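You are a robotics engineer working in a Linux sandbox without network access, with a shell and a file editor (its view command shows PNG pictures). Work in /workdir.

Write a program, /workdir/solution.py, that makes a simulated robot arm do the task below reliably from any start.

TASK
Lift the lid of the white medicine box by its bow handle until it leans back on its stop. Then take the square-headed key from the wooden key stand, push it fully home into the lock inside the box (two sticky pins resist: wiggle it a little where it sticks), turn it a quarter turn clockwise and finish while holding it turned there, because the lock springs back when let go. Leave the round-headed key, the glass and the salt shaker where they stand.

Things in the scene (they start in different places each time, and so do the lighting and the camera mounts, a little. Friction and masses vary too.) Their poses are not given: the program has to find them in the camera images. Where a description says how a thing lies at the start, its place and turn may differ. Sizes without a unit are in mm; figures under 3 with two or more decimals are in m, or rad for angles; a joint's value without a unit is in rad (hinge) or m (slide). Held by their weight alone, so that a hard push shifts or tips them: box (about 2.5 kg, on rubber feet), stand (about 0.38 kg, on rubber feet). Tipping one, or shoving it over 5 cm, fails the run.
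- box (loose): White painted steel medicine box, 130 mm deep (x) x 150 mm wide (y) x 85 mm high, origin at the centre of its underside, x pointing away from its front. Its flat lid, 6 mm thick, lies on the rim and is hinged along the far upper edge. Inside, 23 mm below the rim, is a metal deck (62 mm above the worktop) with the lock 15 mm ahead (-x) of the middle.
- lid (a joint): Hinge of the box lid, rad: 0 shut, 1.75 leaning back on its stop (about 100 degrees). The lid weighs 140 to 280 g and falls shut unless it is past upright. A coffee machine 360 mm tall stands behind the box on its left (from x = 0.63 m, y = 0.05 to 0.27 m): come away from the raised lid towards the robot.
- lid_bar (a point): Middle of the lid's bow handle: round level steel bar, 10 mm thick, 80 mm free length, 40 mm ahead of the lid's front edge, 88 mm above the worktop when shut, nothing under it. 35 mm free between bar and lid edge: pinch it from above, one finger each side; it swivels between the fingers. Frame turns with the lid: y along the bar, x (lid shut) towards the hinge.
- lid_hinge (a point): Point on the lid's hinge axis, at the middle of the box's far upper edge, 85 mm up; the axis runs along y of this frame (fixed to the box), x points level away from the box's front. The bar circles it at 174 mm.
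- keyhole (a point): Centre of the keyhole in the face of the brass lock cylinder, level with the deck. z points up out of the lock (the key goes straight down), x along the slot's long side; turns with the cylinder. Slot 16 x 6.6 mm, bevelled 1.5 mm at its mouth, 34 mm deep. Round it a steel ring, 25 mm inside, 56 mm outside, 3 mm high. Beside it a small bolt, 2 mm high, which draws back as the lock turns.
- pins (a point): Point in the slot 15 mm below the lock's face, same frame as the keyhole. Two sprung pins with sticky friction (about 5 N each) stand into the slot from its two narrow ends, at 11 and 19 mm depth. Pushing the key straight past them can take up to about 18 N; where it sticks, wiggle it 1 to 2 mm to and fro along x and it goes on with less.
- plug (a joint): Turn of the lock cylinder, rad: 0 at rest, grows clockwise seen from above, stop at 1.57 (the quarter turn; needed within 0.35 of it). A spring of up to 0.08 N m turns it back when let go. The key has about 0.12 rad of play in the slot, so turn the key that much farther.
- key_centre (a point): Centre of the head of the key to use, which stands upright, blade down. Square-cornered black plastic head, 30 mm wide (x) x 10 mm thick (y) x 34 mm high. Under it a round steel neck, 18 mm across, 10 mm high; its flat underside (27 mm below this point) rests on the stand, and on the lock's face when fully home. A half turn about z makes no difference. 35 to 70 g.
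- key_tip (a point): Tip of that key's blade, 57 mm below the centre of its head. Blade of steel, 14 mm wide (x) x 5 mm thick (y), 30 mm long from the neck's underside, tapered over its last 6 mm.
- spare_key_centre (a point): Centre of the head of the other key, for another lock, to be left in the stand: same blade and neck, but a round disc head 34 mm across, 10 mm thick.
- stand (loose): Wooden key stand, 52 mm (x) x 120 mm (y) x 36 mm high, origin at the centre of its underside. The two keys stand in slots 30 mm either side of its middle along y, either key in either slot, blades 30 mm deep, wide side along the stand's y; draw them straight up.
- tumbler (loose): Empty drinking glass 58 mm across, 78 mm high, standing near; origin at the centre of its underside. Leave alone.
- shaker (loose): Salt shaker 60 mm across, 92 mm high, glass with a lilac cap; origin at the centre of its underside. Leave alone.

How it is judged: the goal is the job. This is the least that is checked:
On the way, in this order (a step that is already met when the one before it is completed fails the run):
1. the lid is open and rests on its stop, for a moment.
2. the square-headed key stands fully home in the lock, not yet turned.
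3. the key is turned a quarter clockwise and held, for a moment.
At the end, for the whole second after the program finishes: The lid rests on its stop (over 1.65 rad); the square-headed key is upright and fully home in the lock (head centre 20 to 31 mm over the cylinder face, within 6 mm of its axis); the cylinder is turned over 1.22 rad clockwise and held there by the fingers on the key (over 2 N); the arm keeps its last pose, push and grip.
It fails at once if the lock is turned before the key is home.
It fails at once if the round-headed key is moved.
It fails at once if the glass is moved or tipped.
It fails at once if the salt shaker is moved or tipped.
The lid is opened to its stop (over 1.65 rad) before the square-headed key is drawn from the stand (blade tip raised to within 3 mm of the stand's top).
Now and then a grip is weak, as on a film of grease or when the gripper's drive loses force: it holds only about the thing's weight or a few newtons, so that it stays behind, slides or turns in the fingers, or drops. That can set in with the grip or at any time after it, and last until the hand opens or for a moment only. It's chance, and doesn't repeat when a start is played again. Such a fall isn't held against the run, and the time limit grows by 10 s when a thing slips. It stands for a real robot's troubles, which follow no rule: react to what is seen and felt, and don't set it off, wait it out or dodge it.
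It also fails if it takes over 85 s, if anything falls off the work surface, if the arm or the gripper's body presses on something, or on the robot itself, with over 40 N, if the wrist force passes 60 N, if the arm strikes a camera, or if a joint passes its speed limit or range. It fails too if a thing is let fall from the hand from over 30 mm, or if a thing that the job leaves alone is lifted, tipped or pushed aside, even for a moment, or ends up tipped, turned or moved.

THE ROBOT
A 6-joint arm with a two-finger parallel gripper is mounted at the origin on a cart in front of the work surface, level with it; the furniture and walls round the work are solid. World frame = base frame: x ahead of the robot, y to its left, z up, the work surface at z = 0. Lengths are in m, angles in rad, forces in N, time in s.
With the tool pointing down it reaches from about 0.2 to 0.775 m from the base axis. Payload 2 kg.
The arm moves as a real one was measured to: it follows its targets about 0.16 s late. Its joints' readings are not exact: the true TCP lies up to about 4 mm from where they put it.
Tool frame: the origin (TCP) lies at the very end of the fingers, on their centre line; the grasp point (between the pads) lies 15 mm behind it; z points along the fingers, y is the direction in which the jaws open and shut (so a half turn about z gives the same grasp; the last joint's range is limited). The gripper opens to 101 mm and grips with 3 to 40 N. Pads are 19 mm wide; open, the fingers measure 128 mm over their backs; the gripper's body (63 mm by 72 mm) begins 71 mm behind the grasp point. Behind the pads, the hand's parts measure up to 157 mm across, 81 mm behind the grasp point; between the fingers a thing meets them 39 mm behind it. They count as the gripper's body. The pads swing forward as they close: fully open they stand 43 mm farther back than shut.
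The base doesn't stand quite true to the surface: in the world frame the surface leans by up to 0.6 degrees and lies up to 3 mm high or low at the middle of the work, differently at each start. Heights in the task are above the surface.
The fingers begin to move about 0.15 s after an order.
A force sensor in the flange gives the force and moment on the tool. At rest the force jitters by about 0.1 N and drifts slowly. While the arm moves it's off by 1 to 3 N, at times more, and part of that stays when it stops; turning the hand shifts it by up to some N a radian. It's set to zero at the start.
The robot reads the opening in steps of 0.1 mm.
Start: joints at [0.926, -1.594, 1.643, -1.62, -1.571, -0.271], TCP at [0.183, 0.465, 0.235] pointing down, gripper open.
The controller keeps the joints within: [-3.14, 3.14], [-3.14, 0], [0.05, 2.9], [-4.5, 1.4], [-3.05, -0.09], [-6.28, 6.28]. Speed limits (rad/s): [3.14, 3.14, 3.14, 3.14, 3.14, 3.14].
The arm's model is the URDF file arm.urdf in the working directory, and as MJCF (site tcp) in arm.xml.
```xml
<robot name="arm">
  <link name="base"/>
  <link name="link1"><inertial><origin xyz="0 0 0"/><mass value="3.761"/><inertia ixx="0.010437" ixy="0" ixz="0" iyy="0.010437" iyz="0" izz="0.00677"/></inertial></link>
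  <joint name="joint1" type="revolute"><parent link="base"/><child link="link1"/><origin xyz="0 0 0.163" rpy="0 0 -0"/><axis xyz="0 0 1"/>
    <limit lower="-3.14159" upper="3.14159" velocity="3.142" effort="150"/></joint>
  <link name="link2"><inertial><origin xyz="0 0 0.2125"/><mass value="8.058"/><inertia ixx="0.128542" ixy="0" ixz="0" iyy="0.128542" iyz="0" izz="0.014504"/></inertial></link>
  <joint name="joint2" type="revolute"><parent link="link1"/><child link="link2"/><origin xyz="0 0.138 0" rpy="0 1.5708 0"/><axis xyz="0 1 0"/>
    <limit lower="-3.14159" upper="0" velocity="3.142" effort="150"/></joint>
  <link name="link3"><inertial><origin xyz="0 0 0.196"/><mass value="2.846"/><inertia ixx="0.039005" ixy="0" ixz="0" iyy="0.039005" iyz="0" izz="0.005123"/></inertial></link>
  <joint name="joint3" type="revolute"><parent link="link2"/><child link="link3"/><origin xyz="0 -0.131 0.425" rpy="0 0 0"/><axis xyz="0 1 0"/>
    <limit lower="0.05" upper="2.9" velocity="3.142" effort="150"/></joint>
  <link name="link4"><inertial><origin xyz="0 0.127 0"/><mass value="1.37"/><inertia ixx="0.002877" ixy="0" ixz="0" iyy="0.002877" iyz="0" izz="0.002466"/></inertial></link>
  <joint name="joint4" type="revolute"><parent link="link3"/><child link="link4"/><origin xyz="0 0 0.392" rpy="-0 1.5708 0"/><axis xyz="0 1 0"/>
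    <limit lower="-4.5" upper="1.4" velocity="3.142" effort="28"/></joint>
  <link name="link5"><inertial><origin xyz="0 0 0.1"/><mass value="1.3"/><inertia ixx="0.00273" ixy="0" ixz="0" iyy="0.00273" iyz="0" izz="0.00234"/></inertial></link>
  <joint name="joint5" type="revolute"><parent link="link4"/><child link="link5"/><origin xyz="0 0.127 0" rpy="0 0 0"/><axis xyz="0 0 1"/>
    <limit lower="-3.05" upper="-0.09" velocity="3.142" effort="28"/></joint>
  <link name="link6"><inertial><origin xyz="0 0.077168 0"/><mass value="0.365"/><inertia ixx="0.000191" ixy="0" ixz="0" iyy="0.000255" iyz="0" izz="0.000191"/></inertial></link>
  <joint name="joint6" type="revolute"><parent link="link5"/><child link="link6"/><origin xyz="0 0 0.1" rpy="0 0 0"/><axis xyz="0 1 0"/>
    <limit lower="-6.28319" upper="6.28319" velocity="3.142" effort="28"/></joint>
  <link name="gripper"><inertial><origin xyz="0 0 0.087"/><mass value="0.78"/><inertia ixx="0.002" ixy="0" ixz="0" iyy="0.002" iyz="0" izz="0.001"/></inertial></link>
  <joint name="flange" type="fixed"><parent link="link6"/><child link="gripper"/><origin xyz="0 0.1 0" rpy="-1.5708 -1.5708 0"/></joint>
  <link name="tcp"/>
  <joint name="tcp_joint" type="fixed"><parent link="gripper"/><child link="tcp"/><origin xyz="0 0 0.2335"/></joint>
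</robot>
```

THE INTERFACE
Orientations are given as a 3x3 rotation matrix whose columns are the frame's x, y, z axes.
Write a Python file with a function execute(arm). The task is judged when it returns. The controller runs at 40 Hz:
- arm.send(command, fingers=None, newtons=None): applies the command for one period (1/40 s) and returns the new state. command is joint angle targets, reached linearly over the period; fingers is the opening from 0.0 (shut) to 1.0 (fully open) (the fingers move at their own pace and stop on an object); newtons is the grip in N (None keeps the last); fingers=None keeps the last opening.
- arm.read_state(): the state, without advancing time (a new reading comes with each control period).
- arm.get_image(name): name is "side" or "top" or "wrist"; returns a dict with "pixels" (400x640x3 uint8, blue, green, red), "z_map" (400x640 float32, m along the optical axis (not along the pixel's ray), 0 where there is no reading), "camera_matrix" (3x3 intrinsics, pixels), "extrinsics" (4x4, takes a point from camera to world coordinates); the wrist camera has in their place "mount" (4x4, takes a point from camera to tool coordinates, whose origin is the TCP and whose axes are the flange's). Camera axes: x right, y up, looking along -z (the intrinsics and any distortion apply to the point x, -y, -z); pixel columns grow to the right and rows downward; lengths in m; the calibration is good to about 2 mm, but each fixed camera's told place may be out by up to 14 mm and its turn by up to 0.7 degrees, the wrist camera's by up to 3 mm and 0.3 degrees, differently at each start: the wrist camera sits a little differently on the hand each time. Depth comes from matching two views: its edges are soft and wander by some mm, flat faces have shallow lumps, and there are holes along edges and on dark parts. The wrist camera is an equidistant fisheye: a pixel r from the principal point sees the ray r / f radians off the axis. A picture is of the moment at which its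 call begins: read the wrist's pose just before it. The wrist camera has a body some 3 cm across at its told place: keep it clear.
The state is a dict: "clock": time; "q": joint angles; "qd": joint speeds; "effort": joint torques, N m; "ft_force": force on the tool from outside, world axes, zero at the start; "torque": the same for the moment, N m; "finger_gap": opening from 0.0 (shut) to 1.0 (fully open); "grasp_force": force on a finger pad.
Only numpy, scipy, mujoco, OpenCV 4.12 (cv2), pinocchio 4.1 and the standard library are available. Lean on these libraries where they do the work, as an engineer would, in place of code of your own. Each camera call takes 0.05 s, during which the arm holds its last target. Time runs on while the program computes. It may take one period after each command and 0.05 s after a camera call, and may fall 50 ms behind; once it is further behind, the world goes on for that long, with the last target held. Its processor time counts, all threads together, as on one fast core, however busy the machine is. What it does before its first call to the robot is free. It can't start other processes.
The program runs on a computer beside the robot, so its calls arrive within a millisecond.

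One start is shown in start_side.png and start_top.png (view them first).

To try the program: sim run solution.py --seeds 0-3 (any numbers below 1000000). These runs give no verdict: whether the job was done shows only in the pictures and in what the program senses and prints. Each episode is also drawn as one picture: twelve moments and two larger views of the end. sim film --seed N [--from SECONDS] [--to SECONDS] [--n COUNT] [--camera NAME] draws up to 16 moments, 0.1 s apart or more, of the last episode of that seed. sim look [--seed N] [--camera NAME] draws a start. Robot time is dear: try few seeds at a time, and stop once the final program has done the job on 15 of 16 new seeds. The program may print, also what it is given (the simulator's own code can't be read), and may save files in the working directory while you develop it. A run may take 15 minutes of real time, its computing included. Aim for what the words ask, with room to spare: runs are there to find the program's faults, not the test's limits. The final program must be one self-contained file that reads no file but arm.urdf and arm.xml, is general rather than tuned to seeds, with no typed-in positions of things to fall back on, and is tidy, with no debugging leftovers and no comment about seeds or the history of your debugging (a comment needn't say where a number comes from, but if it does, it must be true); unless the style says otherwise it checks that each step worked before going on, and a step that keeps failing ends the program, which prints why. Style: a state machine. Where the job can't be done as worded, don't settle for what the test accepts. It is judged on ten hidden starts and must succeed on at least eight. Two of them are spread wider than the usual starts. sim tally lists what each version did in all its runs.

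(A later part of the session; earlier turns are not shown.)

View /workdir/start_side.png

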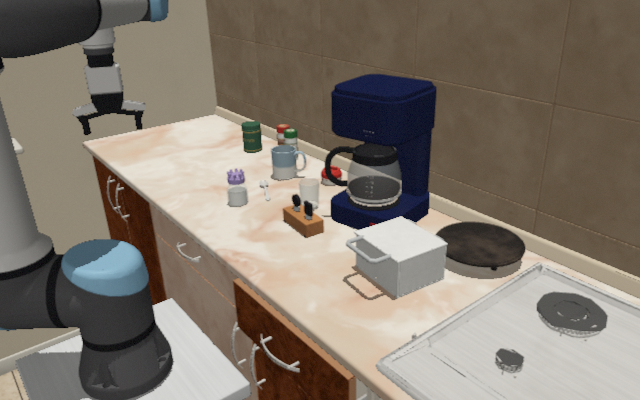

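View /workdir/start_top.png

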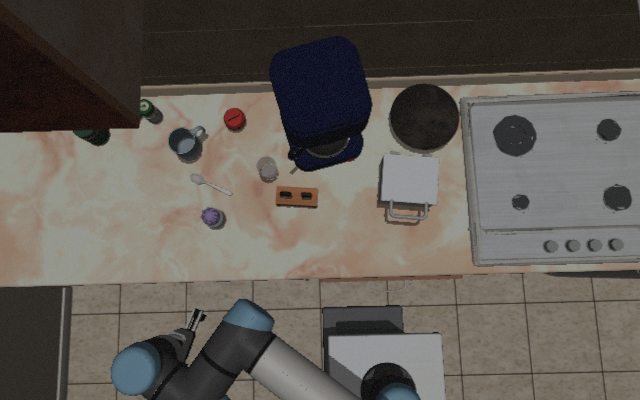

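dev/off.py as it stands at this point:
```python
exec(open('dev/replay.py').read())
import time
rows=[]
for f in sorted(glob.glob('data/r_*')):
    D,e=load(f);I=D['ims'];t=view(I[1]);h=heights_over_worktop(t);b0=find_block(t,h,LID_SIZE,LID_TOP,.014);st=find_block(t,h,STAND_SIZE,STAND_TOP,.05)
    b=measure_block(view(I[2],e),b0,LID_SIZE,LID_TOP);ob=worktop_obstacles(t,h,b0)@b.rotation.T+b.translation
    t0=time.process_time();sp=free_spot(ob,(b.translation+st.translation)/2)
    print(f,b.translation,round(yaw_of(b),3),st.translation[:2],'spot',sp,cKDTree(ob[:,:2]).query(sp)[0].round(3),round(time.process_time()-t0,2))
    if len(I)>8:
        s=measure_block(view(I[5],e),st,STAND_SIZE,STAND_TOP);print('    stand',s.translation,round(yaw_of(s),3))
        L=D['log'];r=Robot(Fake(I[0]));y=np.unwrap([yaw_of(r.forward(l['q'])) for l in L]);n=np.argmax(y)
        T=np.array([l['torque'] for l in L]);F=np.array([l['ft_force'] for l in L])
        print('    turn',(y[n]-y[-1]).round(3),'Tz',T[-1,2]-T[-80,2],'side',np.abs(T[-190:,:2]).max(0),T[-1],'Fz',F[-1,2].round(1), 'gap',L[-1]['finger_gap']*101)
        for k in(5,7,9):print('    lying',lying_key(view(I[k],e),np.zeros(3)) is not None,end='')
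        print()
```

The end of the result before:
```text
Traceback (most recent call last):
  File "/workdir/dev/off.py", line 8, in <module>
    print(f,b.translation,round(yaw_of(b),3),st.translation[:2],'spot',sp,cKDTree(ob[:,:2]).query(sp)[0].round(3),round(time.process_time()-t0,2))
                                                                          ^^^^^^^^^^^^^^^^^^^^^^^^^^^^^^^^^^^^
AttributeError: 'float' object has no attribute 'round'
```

```bash
cd /workdir; sed -i 's/query(sp)\[0\].round(3)/query(sp)[0]/' dev/off.py; python3 dev/off.py
```

```text
data/r_1799224044238.pkl [ 0.5724 -0.0341  0.0007] 0.166 [0.4932 0.2704] spot [0.4128 0.0882] 0.10321981495216026 0.06
    stand [0.5022 0.2499 0.0015] -0.086
    turn 1.772 Tz 0.15131637660109218 side [1.1536 1.5348] [-0.0962  1.5323  0.2191] Fz 6.1 gap 8.767361111111112
    lying True    lying True    lying False
data/r_1799224078034.pkl [ 0.5334 -0.0794 -0.0037] -0.207 [0.4522 0.3007] spot [0.4928 0.1106] 0.10420785997261076 0.03
data/r_1799224108251.pkl [ 0.5319 -0.1003  0.0045] -0.147 [0.4809 0.1713] spot [ 0.3864 -0.0045] 0.08367549733685058 0.06
    stand [0.4789 0.1611 0.0032] -0.324
    turn 1.78 Tz 0.17144403647037743 side [0.2147 0.7564] [-0.0942  0.4437  0.2575] Fz 5.7 gap 8.642113095238095
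    lying True    lying True    lying True
data/r_1799224109327.pkl [ 0.5651 -0.1076 -0.0014] -0.157 [0.4922 0.2077] spot [0.4287 0.0401] 0.10326162490032481 0.08
    stand [0.4915 0.2013 0.0006] 0.257
    turn 1.776 Tz 0.18087389748603377 side [0.3985 0.9512] [-0.1989  0.4143  0.2145] Fz 5.5 gap 8.892609126984128
    lying False    lying False    lying True
data/r_1799224111539.pkl [ 0.5819 -0.047   0.0006] -0.109 [0.4854 0.3184] spot [0.4936 0.1157] 0.08541503451914997 0.08
    stand [0.4734 0.3068 0.0022] -0.411
    turn 1.787 Tz 0.19937596915985684 side [0.4017 0.5008] [-0.39    0.2651  0.2851] Fz 5.9 gap 8.767361111111112
    lying True    lying True    lying False
data/r_1799224116777.pkl [ 0.5325 -0.0742 -0.0001] 0.126 [0.4754 0.2902] spot [0.464 0.078] 0.08058089220266985 0.1
    stand [ 0.4769  0.2714 -0.0014] 0.154
    turn 1.776 Tz 0.17118421632405623 side [0.5391 0.6677] [-0.2585  0.4198  0.2524] Fz 5.9 gap 8.892609126984128
    lying True    lying True    lying True
data/r_1799224120684.pkl [ 0.516  -0.1522 -0.0007] -0.074 [0.4068 0.1993] spot [0.5114 0.0235] 0.10020315932023782 0.07
data/r_1799224145979.pkl [ 0.5353 -0.0422 -0.0027] -0.2 [0.4835 0.2285] spot [0.3994 0.0532] 0.08401966000724968 0.05
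    stand [ 0.4804  0.2192 -0.0005] -0.143
    turn 1.776 Tz 0.16890792272949628 side [0.5031 1.1406] [-0.1685  0.4256  0.2399] Fz 5.5 gap 8.767361111111112
    lying True    lying False    lying False
data/r_1799224147609.pkl [ 0.5811 -0.0722  0.0058] -0.078 [0.5276 0.1959] spot [0.4443 0.0619] 0.09701075499126395 0.06
    stand [0.5373 0.2058 0.005 ] 0.269
    turn 1.784 Tz 0.18518577430302718 side [0.8319 0.9522] [-0.1634  0.3357  0.2767] Fz 5.3 gap 8.767361111111112
    lying False    lying True    lying True
```

```bash
cd /workdir; cat > dev/fault.py <<'E'

# ---- fault injection (development only): FAULTS = [(state, delay, kind, arg)]
_now={'state':None,'t':0}
def _track(name):
    f=getattr(Job,name)
    def g(s):
        _now.update(state=name,t=s.robot.state['clock']);return f(s)
    g.__name__=name;setattr(Job,name,g)
for _n in('swing_lid','draw_key','carry_key','aim_key','insert_key','turn_key','move_fallen_key','pick_aslant'):_track(_n)
_send=_Arm.send;_act={};_cur={'f':1.,'n':20}
def _fsend(s,q,f=None,n=None):
    t=s.last['clock']
    if f is not None:_cur['f']=f
    if n is not None:_cur['n']=n
    if FAULTS and not _act and _now['state']==FAULTS[0][0] and t-_now['t']>=FAULTS[0][1]:
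        _,_,kind,arg=FAULTS.pop(0);_act.update(kind=kind,arg=arg,t=t,gap=s.last['finger_gap']);print('           ! fault',kind,arg,'at %.2f'%t)
    f,n=_cur['f'],_cur['n']
    if _act:
        if _act['kind']=='open':
            if t-_act['t']<_act['arg'][1]:f=_act['gap']+_act['arg'][0]/101
            else:_act.clear()
        elif f>.1:_act.clear()
        elif _act['kind']=='weak':n=3
        elif _act['kind']=='loose':f=_act['gap']+_act['arg']/101;n=3
    return _send(s,q,f,n)
_Arm.send=_fsend
E
cat > dev/inj.sh <<'E'
# usage: inj.sh name seed faults
cd /workdir; (cat solution.py dev/hook.py; echo "FAULTS=$3"; cat dev/fault.py) > dev/inj_$1.py; sim run dev/inj_$1.py --seeds $2 > dev/inj_$1.txt 2>&1
E
bash dev/inj.sh a 11 "[('carry_key',1.3,'open',(6,.3))]"; bash dev/inj.sh b 17 "[('aim_key',0,'open',(6,.3))]";  cat dev/inj_[ab].txt | cut -c1-170
```

```text
seed 11: ran (72.13 s, 0.98 s of it while the program computed)
  peaks (forces smoothed over 0.04 s; joint_speed as a share of its limit): {'wrist_N': 17.81, 'joint_speed': 0.61}
  printed:
      0.0 s  survey
               . mount_error [-2.5  1.8  0. ]
               . find_block [520.1 -80.3   0. ] yaw -0.174
               . find_block [452.2 300.7   0. ] yaw -0.267
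      0.1 s  measure_box
               . measure_block [533.5 -79.3  -3.7] yaw -0.205
      2.4 s  grasp_bar
               . bar_offset -3.1
      5.5 s  swing_lid
     10.3 s  leave_lid
     11.2 s  check_lid
               . lid_angle 1728.6
               . measure_lock [521.  -77.9  57.9] yaw -0.205
     12.4 s  choose_key
               . measure_block [468.6 300.3  -5.3] yaw -0.309
               . shoulder_drop -0.1
               . shoulder_drop 4.0
     14.3 s  grasp_key
               . key_in_hand [  0.7   0.  -11.5] yaw 0.000 tilt 0.007
     16.8 s  draw_key
               . key_in_hand [  0.6   0.  -11.6] yaw 0.000 tilt 0.011
               . key_in_hand [  0.7   0.  -11.5] yaw -0.000 tilt -0.006
     18.4 s  carry_key
               ! fault open (6, 0.3) at 19.70
             the key fell out of the fingers
     20.5 s  find_key
               . fit_lying [374.4 138.5   1.2] blade [0.2  0.97 0.11] up [ 0.01  0.99 -0.11] misfit 0.75 low -5.7
               . fit_lying [456.7 249.6  11.2] blade [ 0.78 -0.36 -0.51] up [ 0.85 -0.08  0.51] misfit 1.92 low -21.2
               . fit_lying [431.5 457.   75. ] blade [ 0.42 -0.13 -0.9 ] up [ 0.35 -0.26  0.9 ] misfit 1.91 low 22.1
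               . fit_lying [ 504.9 -412.3    9.2] blade [ 0.39  0.88 -0.28] up [-0.04  0.96  0.28] misfit 2.04 low -7.8
     21.7 s  measure_fallen_key
               . fit_lying [372.8 137.7   1.5] blade [0.25 0.96 0.11] up [ 0.03  0.99 -0.11] misfit 0.60 low -5.8
               . fit_lying [438.9 452.9  69.4] blade [-0.54  0.26 -0.8 ] up [ 0.6  -0.07  0.8 ] misfit 1.51 low 21.8
               . fit_lying [ 507.2 -410.6    9.3] blade [ 0.21  0.95 -0.25] up [-0.14  0.96  0.25] misfit 2.04 low -6.8
               . free_spot [490.3  96.9]
     23.1 s  move_fallen_key
               . free_spot [490.3  96.9]
             the fallen key had to be moved
     37.9 s  measure_fallen_key
               . fit_lying [456.1 246.4  15. ] blade [ 0.83  0.07 -0.55] up [0.83 0.11 0.55] misfit 2.40 low -19.3
               . fit_lying [436.1 457.8  76.5] blade [ 0.4   0.07 -0.91] up [0.41 0.   0.91] misfit 1.41 low 22.9
               . fit_lying [492.5  97.8   2.3] blade [ 0.02 -0.99  0.11] up [ 0.    0.99 -0.11] misfit 0.61 low -4.6
               . fit_lying [653.6  82.5  14.2] blade [-0.65 -0.7  -0.3 ] up [0.18 0.94 0.3 ] misfit 3.42 low -4.5
               . fit_lying [779.5 810.5   8.5] blade [ 0.84  0.32 -0.43] up [ 0.89 -0.13  0.43] misfit 3.07 low -19.5
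               . free_spot [490.3  96.9]
     39.7 s  pick_aslant
               . key_in_hand [-4.8  0.  -5.3] yaw 1.571 tilt -0.710
     47.2 s  carry_key
     49.6 s  aim_key
               . key_in_hand [-4.5  0.  -5.2] yaw 1.571 tilt -0.710
               . measure_lock [518.6 -73.2  59.2] yaw -0.205
     51.0 s  insert_key
               . key_in_hand [-4.7  0.  -5.3] yaw 1.571 tilt -0.706
               . depth 29.6 key in lock [ 1.1  0.1 27.4]
             the key is held too aslant to be turned
     58.2 s  leave_key
     59.1 s  find_key
               . standing_key [518.3 -74.5  85.1] yaw 2.937
     62.1 s  regrasp_in_lock
               . key_in_hand [ -0.9   0.  -11.4] yaw 0.000 tilt 0.016
               . depth 30.9 key in lock [ 1.  -1.4 26.1]
     64.7 s  insert_key
               . key_in_hand [ -0.8   0.  -11.4] yaw 0.000 tilt 0.020
               . depth 30.9 key in lock [ 0.8 -1.4 26. ]
     66.2 s  turn_key
               . key_in_hand [ -1.    0.  -11.4] yaw -0.000 tilt 0.021
               . depth 30.0 key in lock [ 1.3 -1.4 27. ]
    done: the key is held turned in the lock
    /workdir/data/r_1799224478867.pkl
seed 11 drawn, picture: /workdir/pics/film_15_11.png
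1 run
seed 17: ran (33.37 s)
  peaks (forces smoothed over 0.04 s; joint_speed as a share of its limit): {'wrist_N': 15.81, 'joint_speed': 0.61}
  printed:
      0.0 s  survey
               . mount_error [1.8 0.3 0. ]
               . find_block [ 503.7 -141.4    0. ] yaw -0.042
               . find_block [406.8 199.3   0. ] yaw 0.046
      0.1 s  measure_box
               . measure_block [ 516.1 -152.6   -0.8] yaw -0.073
      2.7 s  grasp_bar
               . bar_offset -2.6
      5.8 s  swing_lid
     10.5 s  leave_lid
     11.4 s  check_lid
               . lid_angle 1735.7
               . measure_lock [ 503.7 -152.7   60.7] yaw -0.073
     12.6 s  choose_key
               . measure_block [421.4 190.1   1.6] yaw 0.074
               . shoulder_drop 0.2
               . shoulder_drop 4.5
     14.4 s  grasp_key
               . key_in_hand [  0.4   0.  -11.1] yaw 0.000 tilt -0.004
     16.8 s  draw_key
               . key_in_hand [  0.5   0.  -11.1] yaw 0.000 tilt -0.006
               . key_in_hand [  0.5   0.  -11.2] yaw 0.000 tilt -0.005
     18.4 s  carry_key
     21.1 s  aim_key
               ! fault open (6, 0.3) at 21.07
               . key_in_hand None
             the key fell out of the fingers
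     21.4 s  find_key
               . standing_key [ 501.6 -152.5   97.1] yaw 3.069
     22.1 s  regrasp_in_lock
               . key_in_hand [ -0.6   0.  -11.2] yaw 0.000 tilt -0.014
               . depth 20.5 key in lock [-1.7  0.5 36.5]
     25.0 s  insert_key
               . key_in_hand [ -0.4   0.  -11.2] yaw 0.000 tilt -0.008
               . depth 29.2 key in lock [-1.5  0.8 27.8]
     27.9 s  turn_key
               . key_in_hand [ -0.3   0.  -11.2] yaw 0.000 tilt -0.014
               . depth 29.9 key in lock [-2.5  1.6 27.1]
    done: the key is held turned in the lock
    /workdir/data/r_1799224524953.pkl
seed 17 drawn, picture: /workdir/pics/film_16_17.png
1 run
```

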